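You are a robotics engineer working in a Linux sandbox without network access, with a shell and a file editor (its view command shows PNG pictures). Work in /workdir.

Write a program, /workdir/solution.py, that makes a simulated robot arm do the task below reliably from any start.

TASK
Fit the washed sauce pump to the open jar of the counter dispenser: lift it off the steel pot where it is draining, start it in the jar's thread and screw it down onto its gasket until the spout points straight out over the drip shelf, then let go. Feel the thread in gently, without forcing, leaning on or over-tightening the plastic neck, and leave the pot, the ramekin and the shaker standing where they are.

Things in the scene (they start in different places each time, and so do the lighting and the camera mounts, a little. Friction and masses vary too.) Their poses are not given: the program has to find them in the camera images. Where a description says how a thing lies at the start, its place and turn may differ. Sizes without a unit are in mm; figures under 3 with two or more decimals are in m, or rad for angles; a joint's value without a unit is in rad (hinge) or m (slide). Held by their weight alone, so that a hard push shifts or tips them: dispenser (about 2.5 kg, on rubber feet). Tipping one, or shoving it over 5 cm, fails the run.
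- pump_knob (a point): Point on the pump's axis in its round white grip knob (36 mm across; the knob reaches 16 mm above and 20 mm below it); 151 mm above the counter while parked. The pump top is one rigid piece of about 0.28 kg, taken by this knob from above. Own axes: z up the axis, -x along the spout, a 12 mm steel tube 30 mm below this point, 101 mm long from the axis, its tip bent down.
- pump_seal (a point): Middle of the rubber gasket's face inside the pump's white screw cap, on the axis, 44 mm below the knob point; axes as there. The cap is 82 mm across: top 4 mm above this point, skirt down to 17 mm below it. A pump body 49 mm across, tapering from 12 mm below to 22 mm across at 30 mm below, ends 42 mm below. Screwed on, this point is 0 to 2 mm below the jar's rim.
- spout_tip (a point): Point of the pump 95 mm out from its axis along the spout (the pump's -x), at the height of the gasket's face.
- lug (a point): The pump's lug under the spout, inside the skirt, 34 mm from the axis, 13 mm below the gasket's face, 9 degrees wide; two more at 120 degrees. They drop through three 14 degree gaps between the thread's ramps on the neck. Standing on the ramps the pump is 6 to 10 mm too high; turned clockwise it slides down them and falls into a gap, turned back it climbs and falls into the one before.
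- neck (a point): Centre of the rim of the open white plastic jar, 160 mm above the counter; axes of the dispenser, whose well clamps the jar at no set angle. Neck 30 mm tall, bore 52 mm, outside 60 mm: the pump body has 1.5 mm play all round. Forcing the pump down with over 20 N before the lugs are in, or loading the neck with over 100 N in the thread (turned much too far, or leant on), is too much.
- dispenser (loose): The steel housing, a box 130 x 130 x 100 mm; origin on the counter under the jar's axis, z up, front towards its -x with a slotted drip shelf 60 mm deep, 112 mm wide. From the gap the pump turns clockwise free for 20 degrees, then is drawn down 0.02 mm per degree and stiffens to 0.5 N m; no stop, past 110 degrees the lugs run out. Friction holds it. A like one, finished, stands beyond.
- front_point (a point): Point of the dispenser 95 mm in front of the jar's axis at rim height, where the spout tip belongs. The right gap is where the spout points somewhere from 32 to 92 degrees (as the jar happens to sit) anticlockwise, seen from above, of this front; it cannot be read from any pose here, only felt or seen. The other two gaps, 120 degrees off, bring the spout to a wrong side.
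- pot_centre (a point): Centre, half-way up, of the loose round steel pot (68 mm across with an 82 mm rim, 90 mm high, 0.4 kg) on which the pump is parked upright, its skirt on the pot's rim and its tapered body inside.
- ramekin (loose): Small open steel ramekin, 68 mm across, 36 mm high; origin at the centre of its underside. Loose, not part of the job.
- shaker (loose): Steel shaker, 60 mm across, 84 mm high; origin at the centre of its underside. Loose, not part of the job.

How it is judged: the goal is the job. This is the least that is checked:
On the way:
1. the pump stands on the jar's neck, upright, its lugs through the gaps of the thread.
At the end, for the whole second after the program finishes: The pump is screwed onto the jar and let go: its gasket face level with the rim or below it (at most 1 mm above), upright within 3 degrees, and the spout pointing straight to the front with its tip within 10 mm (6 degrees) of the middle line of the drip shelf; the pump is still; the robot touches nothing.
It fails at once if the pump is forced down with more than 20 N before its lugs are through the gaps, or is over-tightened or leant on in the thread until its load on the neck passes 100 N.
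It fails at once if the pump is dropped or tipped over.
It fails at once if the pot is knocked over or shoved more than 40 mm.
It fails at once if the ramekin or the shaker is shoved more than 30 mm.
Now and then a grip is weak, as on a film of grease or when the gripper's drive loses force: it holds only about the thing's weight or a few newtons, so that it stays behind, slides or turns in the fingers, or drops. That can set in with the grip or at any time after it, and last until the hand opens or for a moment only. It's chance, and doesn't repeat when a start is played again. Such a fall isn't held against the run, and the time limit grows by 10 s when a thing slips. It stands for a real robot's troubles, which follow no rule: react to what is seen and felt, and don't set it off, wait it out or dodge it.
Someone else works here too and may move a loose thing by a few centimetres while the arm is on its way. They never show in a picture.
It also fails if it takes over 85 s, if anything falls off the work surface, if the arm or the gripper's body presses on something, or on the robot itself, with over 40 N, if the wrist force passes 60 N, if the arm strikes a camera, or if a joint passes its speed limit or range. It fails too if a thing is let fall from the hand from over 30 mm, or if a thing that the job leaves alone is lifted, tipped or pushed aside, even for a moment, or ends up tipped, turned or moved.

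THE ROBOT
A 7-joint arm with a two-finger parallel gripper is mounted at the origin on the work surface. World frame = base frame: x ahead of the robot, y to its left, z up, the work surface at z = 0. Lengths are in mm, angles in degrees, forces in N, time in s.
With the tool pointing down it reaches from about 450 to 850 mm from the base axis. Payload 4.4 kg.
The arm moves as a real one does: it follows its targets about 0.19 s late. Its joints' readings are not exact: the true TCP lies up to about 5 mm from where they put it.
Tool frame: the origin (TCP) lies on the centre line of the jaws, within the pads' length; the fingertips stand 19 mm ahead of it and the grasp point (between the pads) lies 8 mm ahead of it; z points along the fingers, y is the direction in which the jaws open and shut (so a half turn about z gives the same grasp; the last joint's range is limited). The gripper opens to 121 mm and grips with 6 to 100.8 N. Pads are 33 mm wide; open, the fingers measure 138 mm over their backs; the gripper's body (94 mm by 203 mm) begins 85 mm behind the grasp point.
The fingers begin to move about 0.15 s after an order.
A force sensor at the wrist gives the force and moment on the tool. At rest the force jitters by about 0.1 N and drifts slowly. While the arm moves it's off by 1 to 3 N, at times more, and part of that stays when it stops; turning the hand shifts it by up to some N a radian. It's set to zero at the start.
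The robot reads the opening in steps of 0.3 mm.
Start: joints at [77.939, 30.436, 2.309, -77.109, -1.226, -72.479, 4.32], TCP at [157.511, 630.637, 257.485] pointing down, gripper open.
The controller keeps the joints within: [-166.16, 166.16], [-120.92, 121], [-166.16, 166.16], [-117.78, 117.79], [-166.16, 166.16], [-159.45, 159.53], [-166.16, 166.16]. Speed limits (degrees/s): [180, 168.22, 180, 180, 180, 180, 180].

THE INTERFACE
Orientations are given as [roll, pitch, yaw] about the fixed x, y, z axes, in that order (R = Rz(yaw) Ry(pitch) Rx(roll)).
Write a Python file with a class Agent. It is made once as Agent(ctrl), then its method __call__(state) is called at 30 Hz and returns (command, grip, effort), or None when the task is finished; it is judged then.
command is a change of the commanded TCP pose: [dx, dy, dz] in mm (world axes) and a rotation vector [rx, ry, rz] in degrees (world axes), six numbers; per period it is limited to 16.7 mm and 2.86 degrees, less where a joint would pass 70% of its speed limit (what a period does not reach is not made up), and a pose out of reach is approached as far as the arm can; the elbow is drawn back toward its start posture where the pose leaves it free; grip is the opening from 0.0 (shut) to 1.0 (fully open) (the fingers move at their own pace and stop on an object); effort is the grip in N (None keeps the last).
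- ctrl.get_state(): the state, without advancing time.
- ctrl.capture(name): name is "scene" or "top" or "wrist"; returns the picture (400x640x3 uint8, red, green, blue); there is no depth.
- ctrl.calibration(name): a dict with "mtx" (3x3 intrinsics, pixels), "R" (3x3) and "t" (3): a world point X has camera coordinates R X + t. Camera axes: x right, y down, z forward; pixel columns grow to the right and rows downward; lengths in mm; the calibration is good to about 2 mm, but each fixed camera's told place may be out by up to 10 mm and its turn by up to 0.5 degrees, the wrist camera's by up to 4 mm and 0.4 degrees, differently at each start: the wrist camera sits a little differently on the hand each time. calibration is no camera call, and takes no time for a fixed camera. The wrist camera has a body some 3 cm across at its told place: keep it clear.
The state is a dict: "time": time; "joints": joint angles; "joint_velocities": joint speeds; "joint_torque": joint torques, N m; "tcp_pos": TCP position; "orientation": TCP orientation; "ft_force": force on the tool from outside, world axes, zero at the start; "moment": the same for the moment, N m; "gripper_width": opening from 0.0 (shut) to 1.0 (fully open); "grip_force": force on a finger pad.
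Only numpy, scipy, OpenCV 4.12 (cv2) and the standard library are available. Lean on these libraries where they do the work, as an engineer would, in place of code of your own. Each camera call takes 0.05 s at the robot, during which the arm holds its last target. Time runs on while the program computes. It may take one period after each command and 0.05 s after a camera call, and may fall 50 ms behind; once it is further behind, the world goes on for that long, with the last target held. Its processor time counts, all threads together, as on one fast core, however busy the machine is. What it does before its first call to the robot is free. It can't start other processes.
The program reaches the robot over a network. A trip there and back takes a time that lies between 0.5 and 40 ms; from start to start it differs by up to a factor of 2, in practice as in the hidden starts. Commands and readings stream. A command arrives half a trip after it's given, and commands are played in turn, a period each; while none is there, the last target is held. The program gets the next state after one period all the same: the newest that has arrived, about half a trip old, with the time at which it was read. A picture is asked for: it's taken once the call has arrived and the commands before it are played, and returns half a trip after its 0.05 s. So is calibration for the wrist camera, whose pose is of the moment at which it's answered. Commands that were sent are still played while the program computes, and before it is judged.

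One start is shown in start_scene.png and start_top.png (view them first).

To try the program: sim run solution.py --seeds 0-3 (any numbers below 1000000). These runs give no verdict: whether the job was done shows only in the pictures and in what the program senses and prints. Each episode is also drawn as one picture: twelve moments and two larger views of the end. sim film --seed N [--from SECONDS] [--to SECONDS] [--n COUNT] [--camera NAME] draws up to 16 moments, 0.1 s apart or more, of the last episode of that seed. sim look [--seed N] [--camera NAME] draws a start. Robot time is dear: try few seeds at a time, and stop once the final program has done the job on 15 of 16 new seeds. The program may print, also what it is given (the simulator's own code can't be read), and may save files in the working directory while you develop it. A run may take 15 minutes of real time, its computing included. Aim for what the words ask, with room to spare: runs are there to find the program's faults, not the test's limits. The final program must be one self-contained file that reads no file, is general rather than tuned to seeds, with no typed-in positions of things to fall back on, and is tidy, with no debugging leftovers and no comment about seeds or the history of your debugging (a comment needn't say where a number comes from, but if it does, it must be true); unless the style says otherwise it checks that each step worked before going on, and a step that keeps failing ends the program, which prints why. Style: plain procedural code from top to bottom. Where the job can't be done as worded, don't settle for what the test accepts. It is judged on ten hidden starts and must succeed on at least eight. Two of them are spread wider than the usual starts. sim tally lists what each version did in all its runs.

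```bash
cd /workdir; ls -la; sim --help; nproc; python3 -c "import cv2,scipy,numpy;print(cv2.__version__,scipy.__version__,numpy.__version__)"
```

View /workdir/start_scene.png

View /workdir/start_top.png

```text
total 660
drwxr-xr-x  3 agent agent   4096 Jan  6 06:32 .
drwxr-xr-x 23 root  root    4096 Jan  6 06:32 ..
drwxr-xr-x  2 agent agent   4096 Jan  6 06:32 pics
-rw-r--r--  1 agent agent 350547 Jan  1  1970 start_scene.png
-rw-r--r--  1 agent agent 311214 Jan  1  1970 start_top.png
usage: sim [-h] {run,look,film,tally} ...

positional arguments:
  {run,look,film,tally}

options:
  -h, --help            show this help message and exit
4
4.12.0 1.16.1 2.3.5
```

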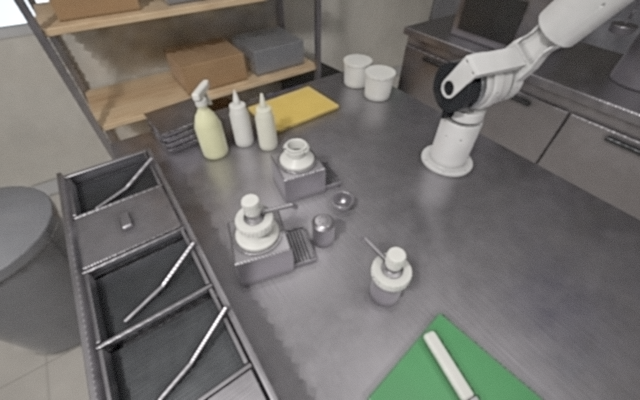

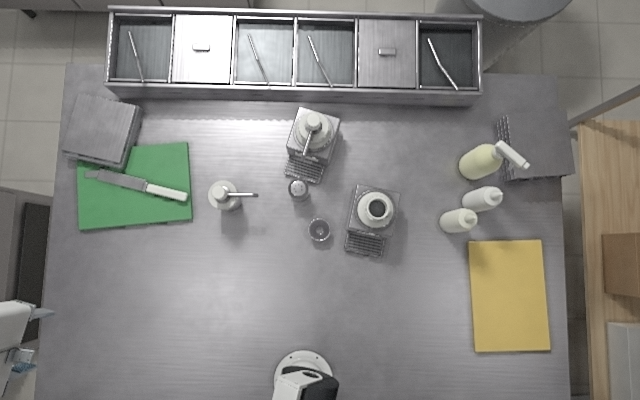

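```bash
cd /workdir; for c in run look film tally; do sim $c --help; done; for s in 1 2 3 4 5 6; do sim look --seed $s --camera top; done; sim look --seed 1 --camera wrist; ls pics
```

```text
usage: sim run [-h] [--seeds SEEDS] [--film] program

positional arguments:
  program

options:
  -h, --help     show this help message and exit
  --seeds SEEDS
  --film
usage: sim look [-h] [--seed SEED] [--camera CAMERA]

options:
  -h, --help       show this help message and exit
  --seed SEED
  --camera CAMERA
usage: sim film [-h] [--seed SEED] [--from START] [--to STOP] [--n N]
                [--camera CAMERA]

options:
  -h, --help       show this help message and exit
  --seed SEED
  --from START
  --to STOP
  --n N
  --camera CAMERA
usage: sim tally [-h] [program]

positional arguments:
  program

options:
  -h, --help  show this help message and exit
picture: /workdir/pics/look_1.png
picture: /workdir/pics/look_2.png
picture: /workdir/pics/look_3.png
picture: /workdir/pics/look_4.png
picture: /workdir/pics/look_5.png
picture: /workdir/pics/look_6.png
picture: /workdir/pics/look_7.png
look_1.png
look_2.png
look_3.png
look_4.png
look_5.png
look_6.png
look_7.png
```

```bash
cd /workdir; python3 -c "
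import cv2,numpy as np
I=[cv2.imread(f'pics/look_{i}.png') for i in range(1,8)]
print([i.shape for i in I])
cv2.imwrite('m.png',np.vstack([np.hstack(I[i:i+2]) for i in (0,2,4)]))"
```

View /workdir/m.png

View /workdir/pics/look_7.png

```text
[(400, 640, 3), (400, 640, 3), (400, 640, 3), (400, 640, 3), (400, 640, 3), (400, 640, 3), (400, 640, 3)]
```

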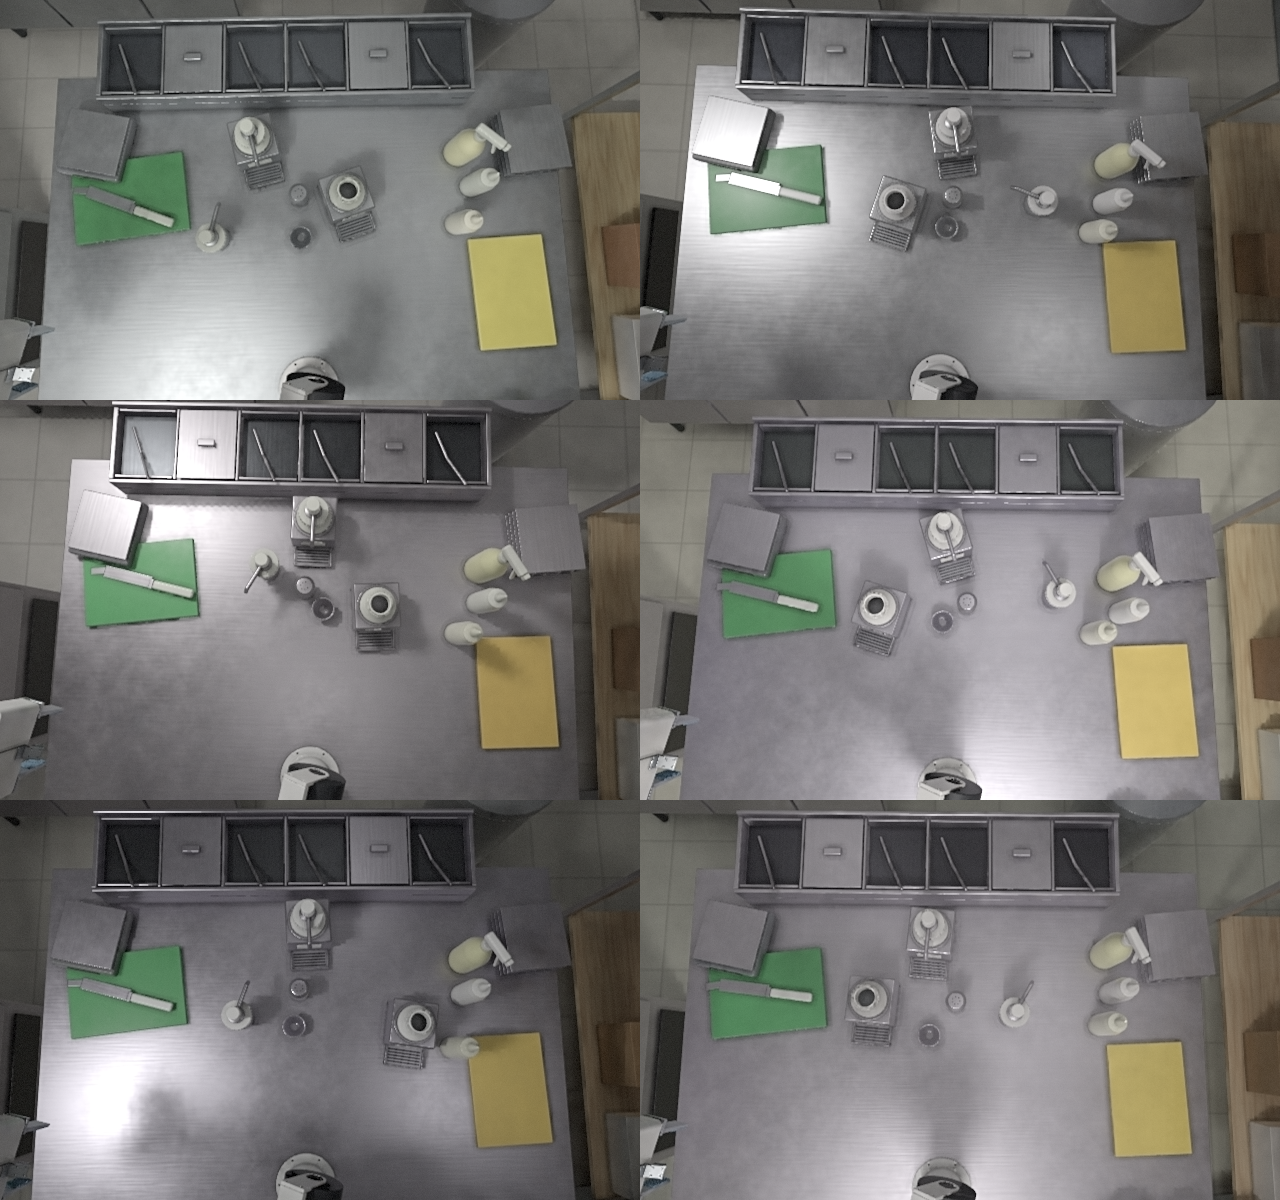

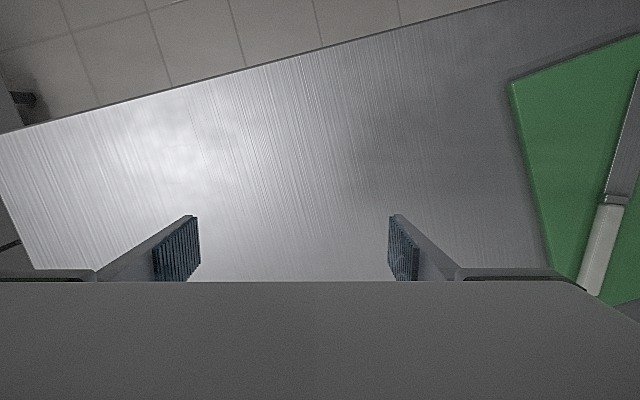

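```bash
cd /workdir; mkdir -p d; cat > probe.py <<'E'
import numpy as np, cv2, pickle, time
np.set_printoptions(precision=3,suppress=True)
class Agent:
    def __init__(s,c):
        s.c=c; st=c.get_state(); print(st); D={}
        for n in ('scene','top','wrist'):
            k=c.calibration(n); print(n,k, -np.array(k['R']).T@k['t']); D[n]=(c.capture(n),k)
        pickle.dump(D,open(f'd/start_{time.time():.2f}.pk','wb'))
    def __call__(s,st): return None
E
sim run probe.py --seeds 0-1; ls d
```

```text
seed 0: ran (1.56 s)
  peaks (forces smoothed over 0.04 s; joint_speed as a share of its limit): {'wrist_N': 0.03, 'joint_speed': 0.0}
  printed:
    {'time': 0.0, 'joints': array([ 77.939,  30.475,   2.313, -77.148,  -1.219, -72.48 ,   4.321]), 'joint_velocities': array([-0.066, -0.026, -0.058,  0.003,  0.029,  0.114,  0.006]), 'joint_torque': array([ -0.029, -46.44 ,  -2.083,  16.687,  -1.019,  -0.033,   0.028]), 'tcp_pos': array([157.364, 630.313, 256.772]), 'orientation': array([-179.995,    0.079,   75.981]), 'ft_force': array([0., 0., 0.]), 'moment': array([-0.004, -0.003, -0.006]), 'grip_force': 0.0, 'gripper_width': 0.999149603698811}
    scene {'mtx': array([[302.279,   0.   , 320.861],
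           [  0.   , 302.279, 195.452],
           [  0.   ,   0.   ,   1.   ]]), 'R': array([[-0.839,  0.544,  0.011],
           [ 0.39 ,  0.616, -0.684],
           [-0.378, -0.57 , -0.729]]), 't': array([ 437.378, -112.926, 1060.512])} [812.489 436.278 691.564]
    top {'mtx': array([[421.128,   0.   , 314.752],
           [  0.   , 421.128, 199.951],
           [  0.   ,   0.   ,   1.   ]]), 'R': array([[-0.01 , -1.   ,  0.002],
           [-0.993,  0.01 , -0.121],
           [ 0.121, -0.003, -0.993]]), 't': array([ -28.283,  538.952, 1193.681])} [ 390.243  -30.233 1250.176]
    wrist {'mtx': array([[344.326,   0.   , 315.328],
           [  0.   , 344.326, 197.506],
           [  0.   ,   0.   ,   1.   ]]), 'R': array([[ 0.97 , -0.242,  0.001],
           [-0.236, -0.945,  0.226],
           [-0.054, -0.22 , -0.974]]), 't': array([-11.996, 604.068, 600.79 ])} [186.932 699.92  448.508]
seed 1: ran (1.61 s)
  peaks (forces smoothed over 0.04 s; joint_speed as a share of its limit): {'wrist_N': 0.03, 'joint_speed': 0.0}
  printed:
    {'time': 0.0, 'joints': array([ 77.94 ,  30.475,   2.313, -77.148,  -1.219, -72.479,   4.32 ]), 'joint_velocities': array([-0.057, -0.001,  0.07 ,  0.061,  0.038,  0.064,  0.025]), 'joint_torque': array([ -0.025, -46.409,  -2.068,  16.724,  -0.992,  -0.021,   0.028]), 'tcp_pos': array([157.365, 630.315, 256.766]), 'orientation': array([-179.995,    0.079,   75.982]), 'ft_force': array([0., 0., 0.]), 'moment': array([ 0.006, -0.014,  0.004]), 'grip_force': 0.0, 'gripper_width': 0.999149603698811}
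    scene {'mtx': array([[302.279,   0.   , 320.861],
           [  0.   , 302.279, 195.452],
           [  0.   ,   0.   ,   1.   ]]), 'R': array([[-0.82 ,  0.573,  0.006],
           [ 0.413,  0.597, -0.688],
           [-0.397, -0.561, -0.726]]), 't': array([ 427.573, -138.93 , 1029.63 ])} [817.013 416.033 649.359]
    top {'mtx': array([[421.128,   0.   , 314.752],
           [  0.   , 421.128, 199.951],
           [  0.   ,   0.   ,   1.   ]]), 'R': array([[-0.02 , -1.   , -0.006],
           [-0.991,  0.021, -0.13 ],
           [ 0.13 ,  0.003, -0.991]]), 't': array([  -3.208,  530.287, 1209.281])} [ 367.79   -18.151 1268.06 ]
    wrist {'mtx': array([[344.326,   0.   , 315.328],
           [  0.   , 344.326, 197.506],
           [  0.   ,   0.   ,   1.   ]]), 'R': array([[ 0.97 , -0.242,  0.001],
           [-0.236, -0.945,  0.226],
           [-0.054, -0.22 , -0.974]]), 't': array([-11.995, 604.068, 600.789])} [186.931 699.92  448.507]
2 run
start_1799217177.21.pk
start_1799217177.94.pk
```

```bash
cd /workdir; cat > probe2.py <<'E'
import numpy as np, cv2, pickle, time
from scipy.spatial.transform import Rotation as Rot
np.set_printoptions(precision=2,suppress=True)
class Agent:
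    def __init__(s,c):
        s.c=c; s.st=c.get_state(); s.p=s.st['tcp_pos'].copy(); s.R=Rot.from_euler('xyz',s.st['orientation'],degrees=True); s.g=s.run(); s.D=[]
    def __call__(s,st):
        s.st=st; return next(s.g,None)
    def mv(s,p,yaw,T):
        R1=Rot.from_euler('xyz',[180,0,yaw],degrees=True); rv=(R1*s.R.inv()).as_rotvec(degrees=True); d=np.array(p)-s.p
        n=int(T*30); u=np.linspace(0,1,n+1); u=np.diff(10*u**3-15*u**4+6*u**5)
        for k in u: yield np.r_[d*k,rv*k],1.,None
        s.p=np.array(p,float); s.R=R1
        for i in range(20):
            yield np.zeros(6),1.,None
            if i%3==0: print('  ',round(s.st['time'],2),s.st['tcp_pos']-s.p,s.st['ft_force'])
        print(s.st['tcp_pos'],s.st['orientation'],s.st['joints'],s.st['ft_force'],s.st['moment'])
        s.D.append((s.c.capture('wrist'),s.c.calibration('wrist'),s.st,s.c.capture('top')))
    def run(s):
        k=s.c.calibration('top')
        def bp(u,v,z):
            R=k['R'];C=-R.T@k['t'];d=R.T@np.linalg.inv(k['mtx'])@[u,v,1];return C+d*(z-C[2])/d[2]
        P=bp(224,196,111);J=bp(377,208,160);print(P,J)
        yield from s.mv([P[0]-40,P[1],270],0,2)
        yield from s.mv([P[0],P[1],200],0,1)
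        yield from s.mv([P[0],P[1],270],0,.7)
        yield from s.mv([J[0]-40,J[1],270],0,1.5)
        yield from s.mv([J[0]-40,J[1],200],0,1)
        yield from s.mv([J[0],J[1],200],-90,1.5)
        yield from s.mv([J[0],J[1]+60,200],-90,1)
        yield from s.mv([J[0]-100,J[1],220],0,1.5)
        pickle.dump(s.D,open('d/p2.pk','wb'))
E
sim run probe2.py --seeds 0; python3 -c "
import pickle,cv2,numpy as np
D=pickle.load(open('d/p2.pk','rb'));I=[d[0][...,::-1] for d in D]
cv2.imwrite('m.png',np.vstack([np.hstack(I[i:i+2]) for i in (0,2,4,6)]))"
```

View /workdir/m.png

```text
seed 0: ran (18.3 s)
  peaks (forces smoothed over 0.04 s; joint_speed as a share of its limit): {'wrist_N': 1.81, 'joint_speed': 0.52}
  printed:
    [542.43 213.89 111.  ] [ 500.41 -195.12  160.  ]
       2.02 [-4.08  3.45  1.03] [ 1.44 -1.03 -0.7 ]
       2.12 [-1.99  1.96  0.81] [ 0.36 -0.94 -0.56]
       2.23 [-1.2   1.93  0.36] [ 0.27 -0.55 -0.62]
       2.33 [-0.54  2.12  0.7 ] [ 0.58 -0.48 -0.34]
       2.42 [-0.48  1.86  0.92] [ 0.37 -0.57 -0.66]
       2.52 [-0.71  1.46  0.88] [ 0.35 -0.92 -0.53]
       2.62 [-0.67  1.2   0.81] [ 0.83 -1.03 -0.54]
    [501.82 215.04 270.79] [179.99  -0.05   0.03] [ 38.24  22.93 -15.69 -89.46   6.47 -68.46  21.33] [ 0.8  -0.7  -0.43] [-0.05 -0.03 -0.02]
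       3.88 [-3.2   0.88  4.55] [ 1.26 -0.71 -0.56]
       3.98 [-1.49  0.89  2.17] [ 0.63 -0.93 -0.4 ]
       4.08 [-0.75  0.98  1.42] [ 0.59 -0.61  0.23]
       4.17 [-0.56  1.04  0.78] [ 0.56 -0.61 -0.07]
       4.28 [-0.49  1.07  0.62] [ 0.82 -0.55  0.06]
       4.38 [-0.42  1.05  0.69] [ 0.69 -0.53 -0.1 ]
       4.47 [-0.38  1.    0.73] [ 0.73 -0.31 -0.38]
    [542.06 214.88 200.73] [180.    -0.08   0.01] [ 31.2   28.34  -8.66 -90.86   4.64 -61.08  21.32] [ 0.68 -0.75 -0.31] [-0.05 -0.03 -0.02]
       5.42 [ 0.33  1.17 -8.22] [ 0.41 -0.94  0.52]
       5.53 [ 0.11  1.08 -2.42] [ 0.74 -1.35  0.79]
       5.62 [-0.31  0.93 -0.77] [ 0.44 -0.62 -0.13]
       5.72 [-0.5   0.86 -0.37] [ 0.93 -1.16 -0.12]
       5.83 [-0.45  0.86 -0.04] [ 0.76 -1.02 -0.45]
       5.92 [-0.25  0.95  0.38] [ 1.08 -0.91 -0.08]
       6.03 [0.01 1.09 0.79] [ 0.87 -0.69 -0.17]
    [542.52 215.01 270.9 ] [-179.99   -0.12    0.  ] [ 29.08  24.38  -5.46 -85.7    2.36 -69.92  23.3 ] [ 0.9  -0.77 -0.36] [-0.06 -0.03  0.01]
       7.78 [ 0.93 11.92  1.05] [ 0.34 -1.54 -0.24]
       7.88 [-0.31  6.01  1.04] [ 0.79 -1.14  0.18]
       7.97 [0.11 5.23 0.87] [ 0.55 -1.12 -0.17]
       8.07 [0.59 5.28 0.58] [ 1.13 -0.28 -0.11]
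       8.18 [0.92 4.94 0.49] [ 0.87 -0.46 -0.14]
       8.28 [1.13 4.55 0.77] [ 1.03 -0.75 -0.01]
       8.38 [0.84 4.32 0.82] [ 0.72 -1.05 -0.2 ]
    [ 461.14 -190.85  270.81] [180.    -0.1    0.06] [ -8.98  17.06 -11.82 -97.15   3.8  -66.08 -21.89] [ 0.49 -1.    0.2 ] [-0.04 -0.02 -0.02]
       9.62 [0.03 3.92 4.88] [ 1.57 -0.9  -0.1 ]
       9.72 [0.18 3.9  2.32] [ 0.5  -1.3  -0.74]
       9.82 [0.4  3.99 1.51] [ 1.01 -1.35 -0.12]
       9.93 [0.49 4.17 1.08] [ 1.03 -1.13  0.07]
       10.03 [0.43 4.1  0.81] [ 0.57 -1.12 -0.25]
       10.12 [0.35 4.03 0.58] [ 0.78 -0.89  0.02]
       10.22 [0.28 3.99 0.4 ] [ 0.59 -0.97  0.32]
    [ 460.68 -191.15  200.38] [-179.99   -0.05   -0.  ] [ -11.33   20.36   -8.98 -103.64    3.78  -56.25  -21.85] [ 0.56 -1.09  0.16] [-0.06 -0.04 -0.02]
       11.97 [-0.96  3.42  0.36] [ 0.37 -2.75 -0.62]
       12.07 [-0.42  3.65  0.28] [-0.11 -1.78 -0.48]
       12.18 [0.25 3.92 0.33] [-0.07 -2.13 -0.64]
       12.28 [0.77 3.97 0.81] [-0.25 -1.78 -0.26]
       12.38 [0.39 4.04 0.88] [-0.51 -1.57 -0.36]
       12.47 [0.17 4.   0.83] [-0.58 -1.67  0.12]
       12.57 [0.19 3.93 0.78] [-0.21 -1.75  0.05]
    [ 500.61 -191.21  200.77] [179.99  -0.07 -80.75] [ -4.22  26.23 -17.87 -96.24   9.03 -58.93  55.71] [-0.25 -1.79 -0.08] [-0.1   0.02 -0.03]
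       13.82 [0.48 0.57 0.8 ] [-0.61 -1.67 -0.12]
       13.93 [0.43 2.82 0.74] [-0.49 -2.18  0.32]
       14.03 [0.48 3.99 0.66] [-0.52 -1.7  -0.04]
       14.12 [0.41 4.14 0.62] [-0.45 -1.63 -0.04]
       14.22 [0.33 3.99 0.63] [-0.35 -1.54 -0.08]
       14.32 [0.28 3.86 0.65] [-0.29 -1.69 -0.09]
       14.43 [0.26 3.82 0.67] [-0.39 -1.86 -0.12]
    [ 500.66 -131.31  200.67] [179.99  -0.08 -80.76] [  -1.79   22.81  -11.71 -100.3     5.26  -57.41   65.31] [-0.31 -1.96 -0.  ] [-0.11  0.01 -0.01]
       16.18 [3.27 4.77 0.63] [ 0.32 -1.31  0.06]
       16.27 [1.98 4.34 0.83] [ 0.92 -0.92  0.09]
       16.38 [1.11 3.71 0.88] [ 0.06 -1.48 -0.18]
       16.48 [0.37 3.49 0.93] [ 0.73 -0.64 -0.15]
       16.57 [-0.08  3.73  0.76] [ 0.79 -0.76 -0.27]
       16.68 [-0.27  3.96  0.53] [ 0.72 -0.52 -0.18]
       16.77 [-0.05  4.    0.54] [ 0.71 -0.59 -0.28]
    [ 400.43 -191.14  220.56] [179.99  -0.06   0.01] [ -19.15   12.18   -1.73 -111.06    0.46  -56.7   -21.1 ] [ 0.6  -0.38 -0.36] [-0.05 -0.04 -0.02]
seed 0 drawn, picture: /workdir/pics/film_3_0.png
1 run
```

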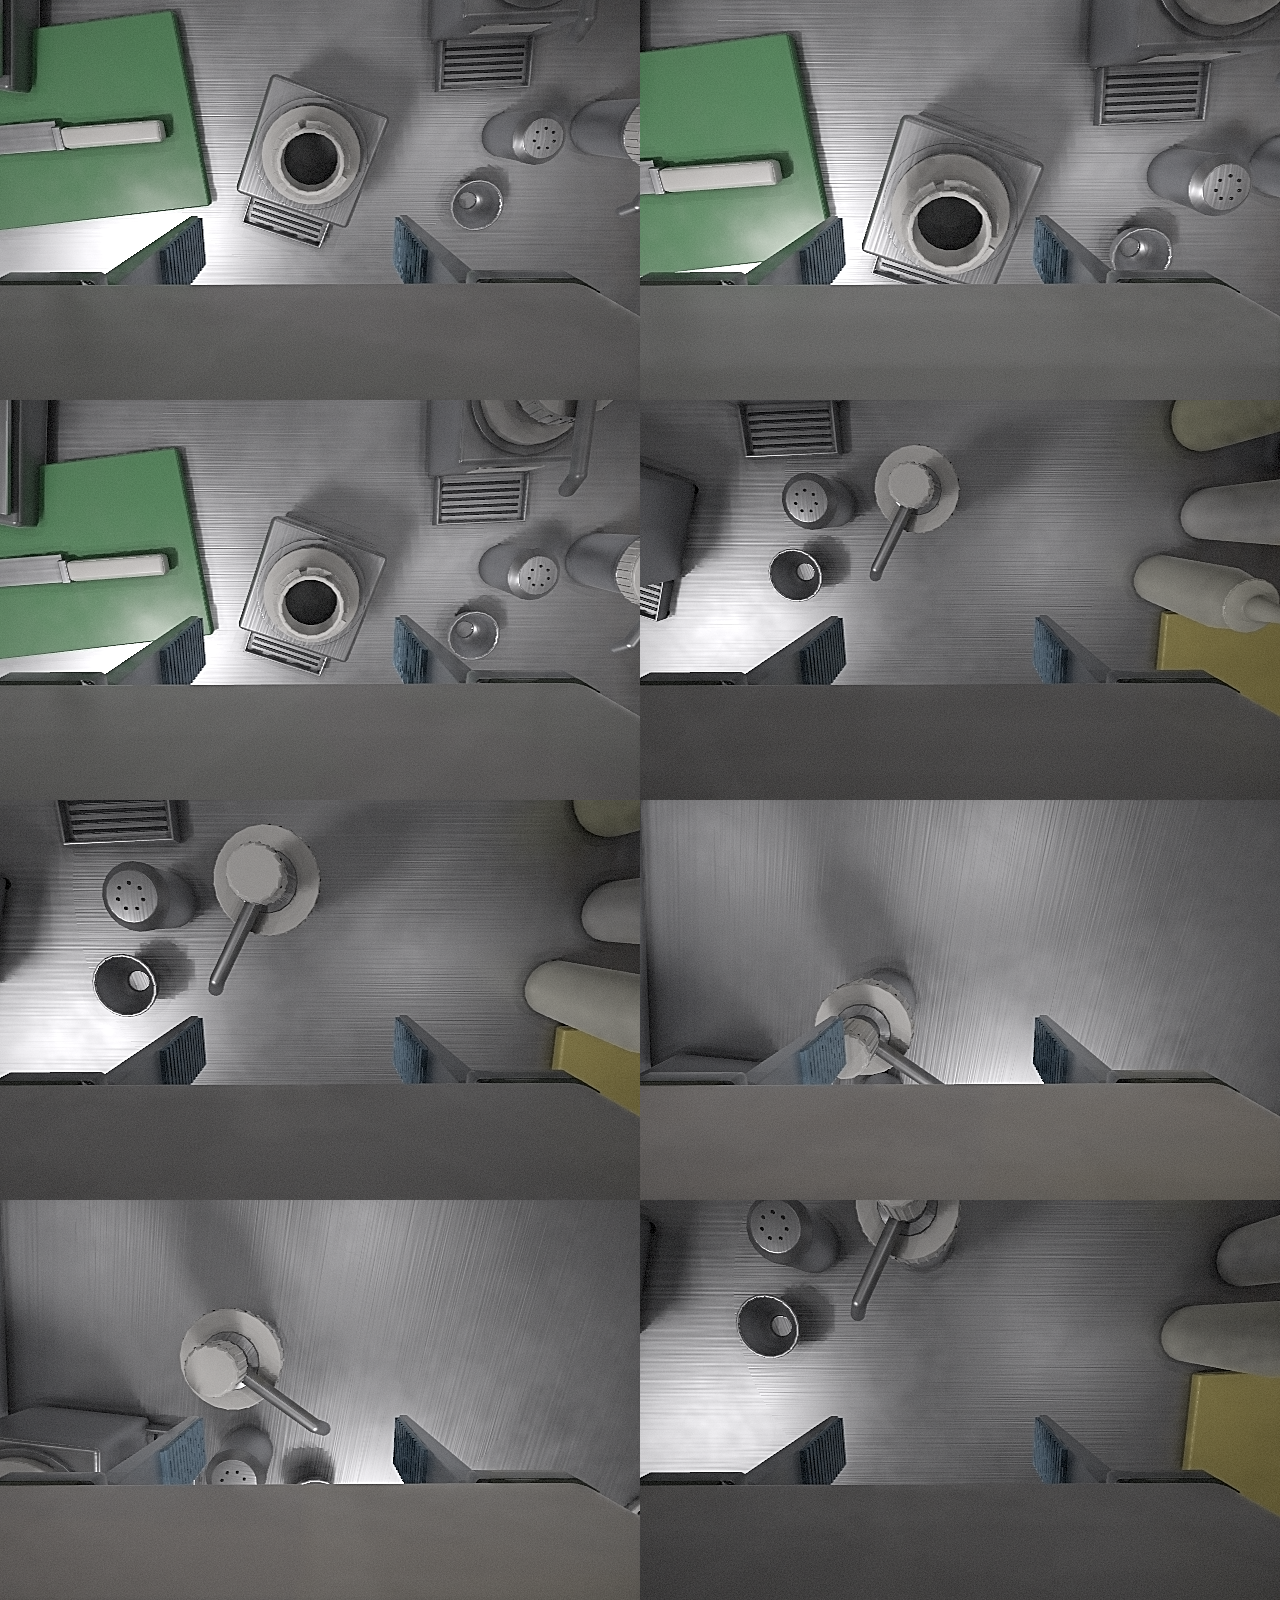

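```bash
cd /workdir; python3 -c "
import pickle,cv2,numpy as np
D=pickle.load(open('d/p2.pk','rb'));I=[d[0][...,::-1] for d in D]
def z(i,u,v,h=100): return cv2.resize(I[i][max(v-h,0):max(v-h,0)+2*h,u-h:u+h],(800,800),interpolation=cv2.INTER_CUBIC)
cv2.imwrite('m.png',np.vstack([np.hstack([z(0,312,160),z(1,312,200)]),np.hstack([z(4,262,105),z(6,250,170)])]))
S=pickle.load(open(sorted(__import__('glob').glob('d/start*'))[0],'rb'))
cv2.imwrite('m2.png',np.vstack([cv2.resize(S[n][0][60:320,130:500,::-1],None,fx=3.5,fy=3.5,interpolation=cv2.INTER_CUBIC) for n in ('top','scene')]))"
```

View /workdir/m.png

View /workdir/m2.png

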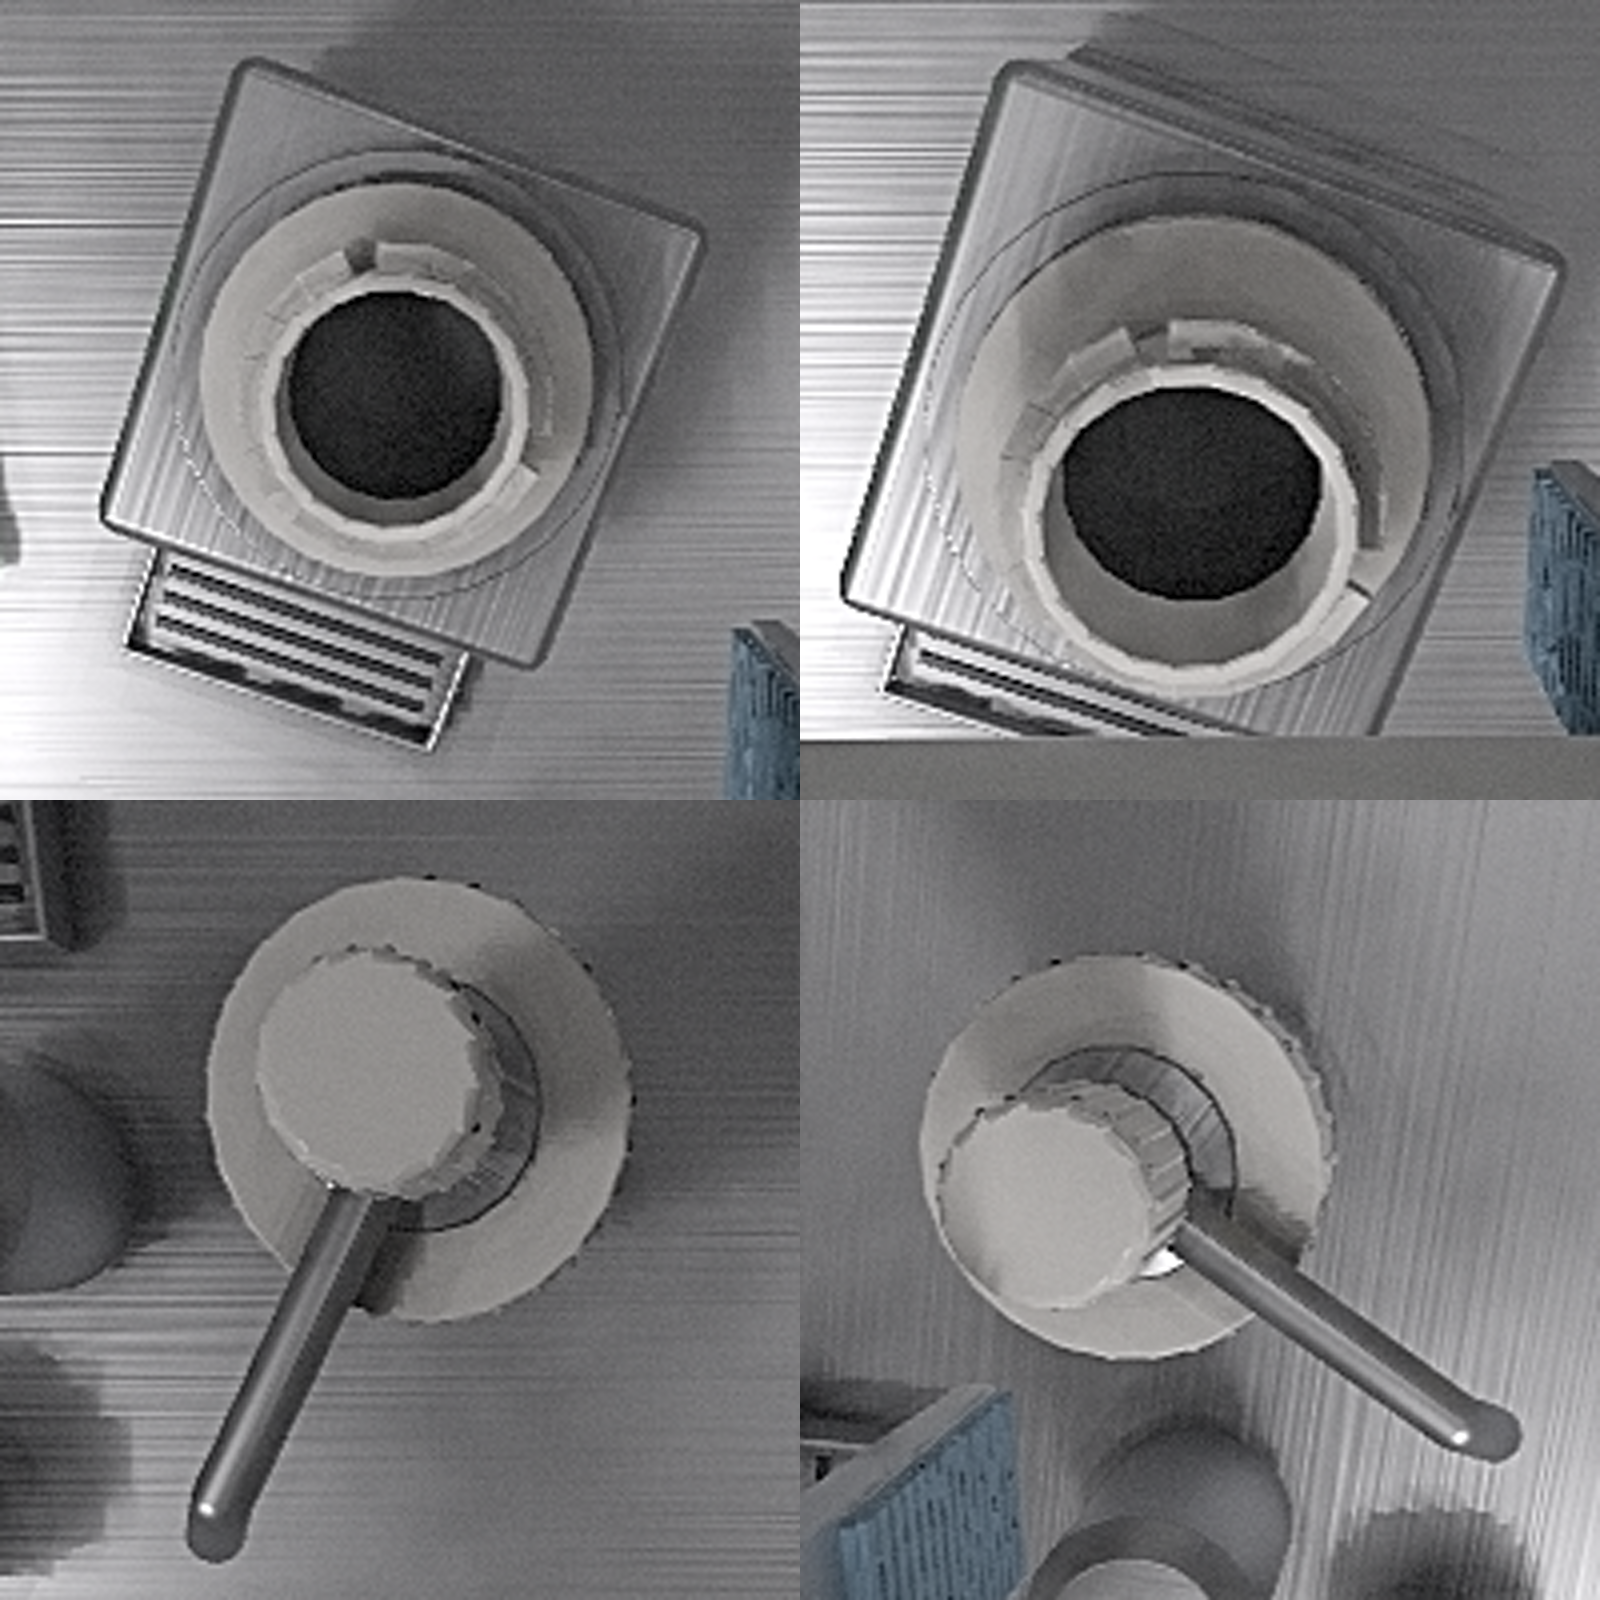

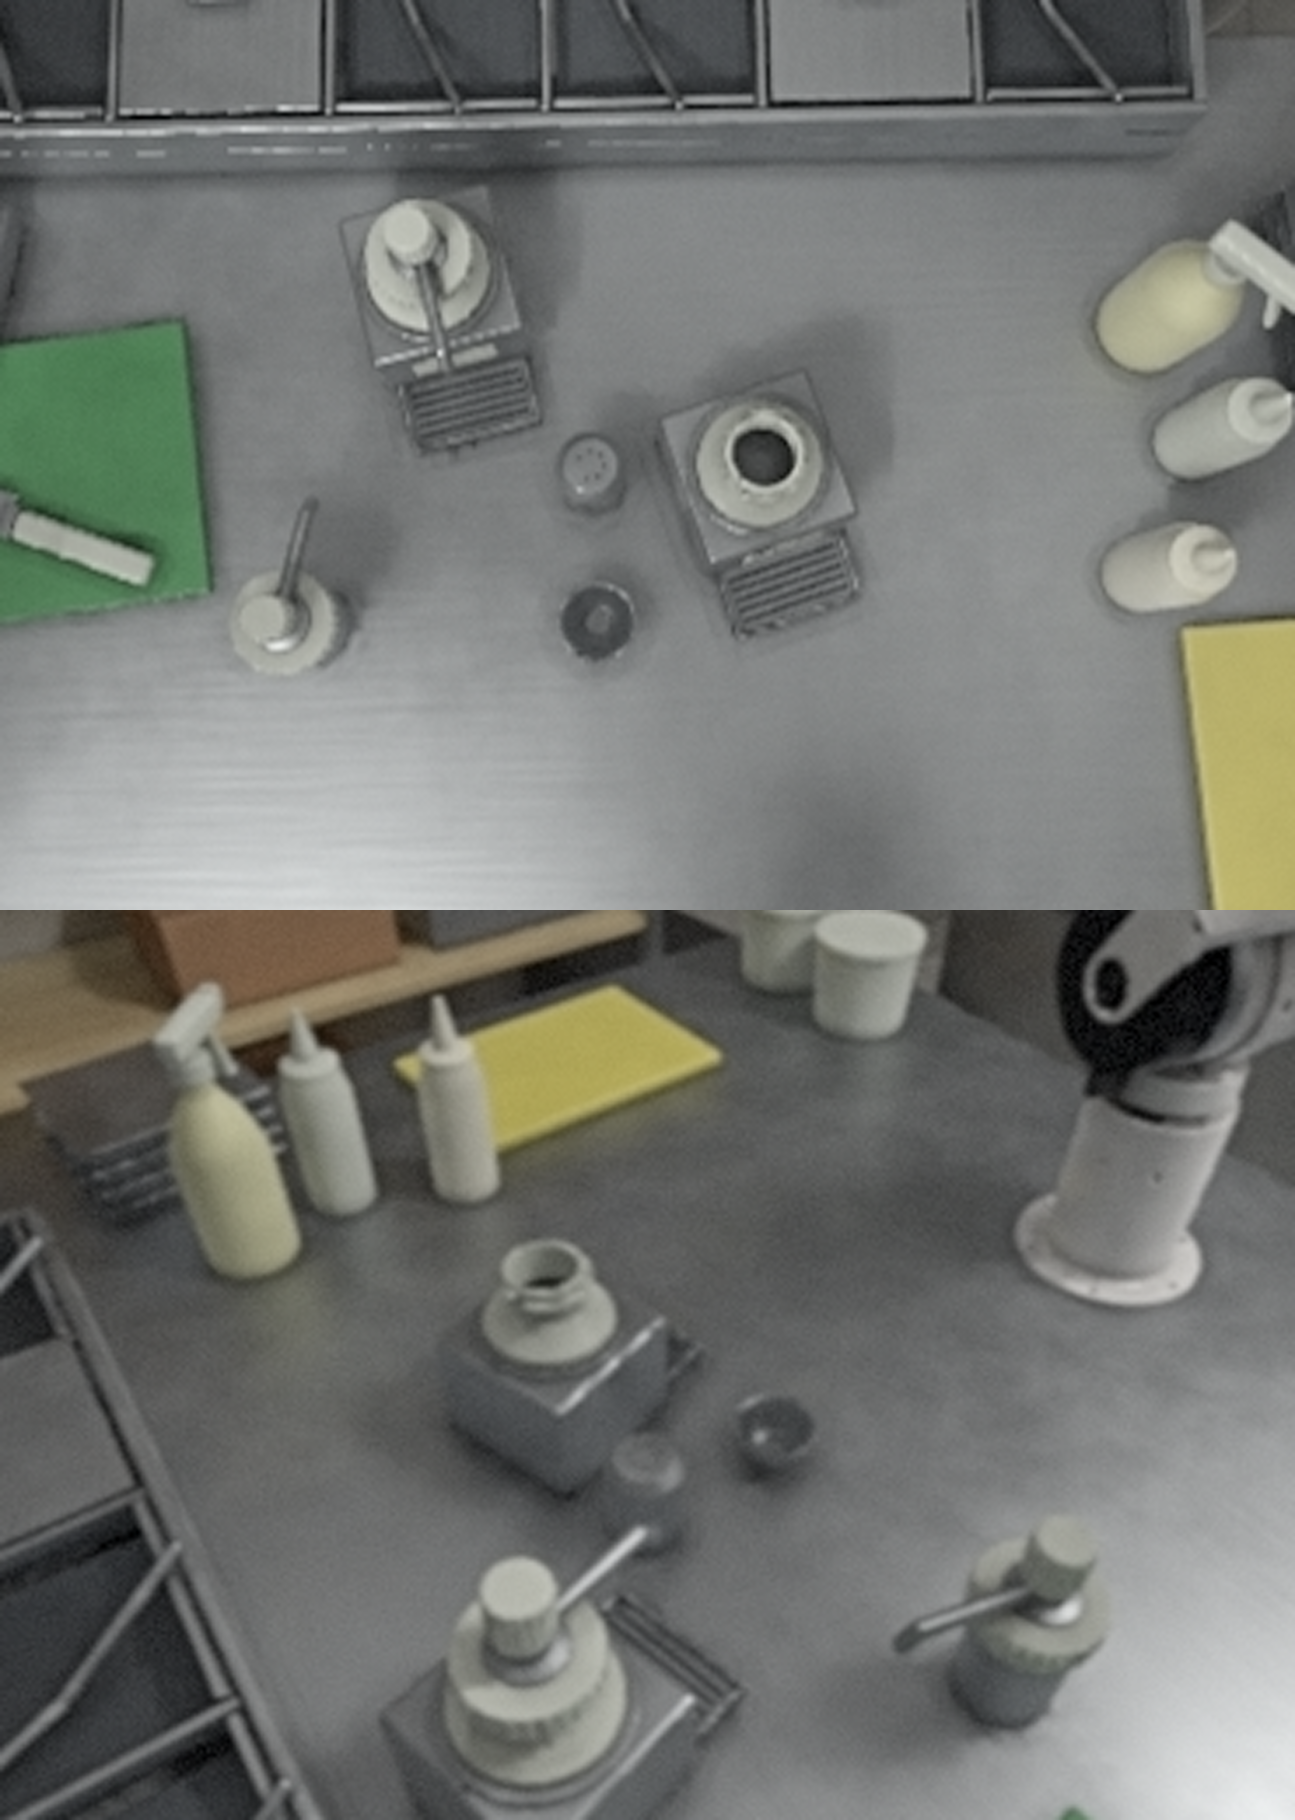

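```bash
cd /workdir; rm d/start*; cat > probe.py <<'E'
import numpy as np, pickle, time
class Agent:
    def __init__(s,c):
        D={n:(c.capture(n),c.calibration(n)) for n in ('scene','top','wrist')}
        f=f'd/start_{time.time():.3f}.pk'; print(f)
        pickle.dump(D,open(f,'wb'))
    def __call__(s,st): return None
E
sim run probe.py --seeds 0-23 > o.txt; python3 - <<'E'
import re,os
t=open('o.txt').read()
for s,f in re.findall(r'seed (\d+): ran.*?(d/start_\S+)',t,re.S): os.rename(f,f'd/s{int(s):03d}.pk')
import pickle,cv2,numpy as np
I=[pickle.load(open(f'd/s{i:03d}.pk','rb'))['top'][0][80:300,130:530,::-1] for i in range(24)]
cv2.imwrite('m.png',np.vstack([np.hstack(I[i:i+4]) for i in range(0,24,4)]))
E
```

View /workdir/m.png

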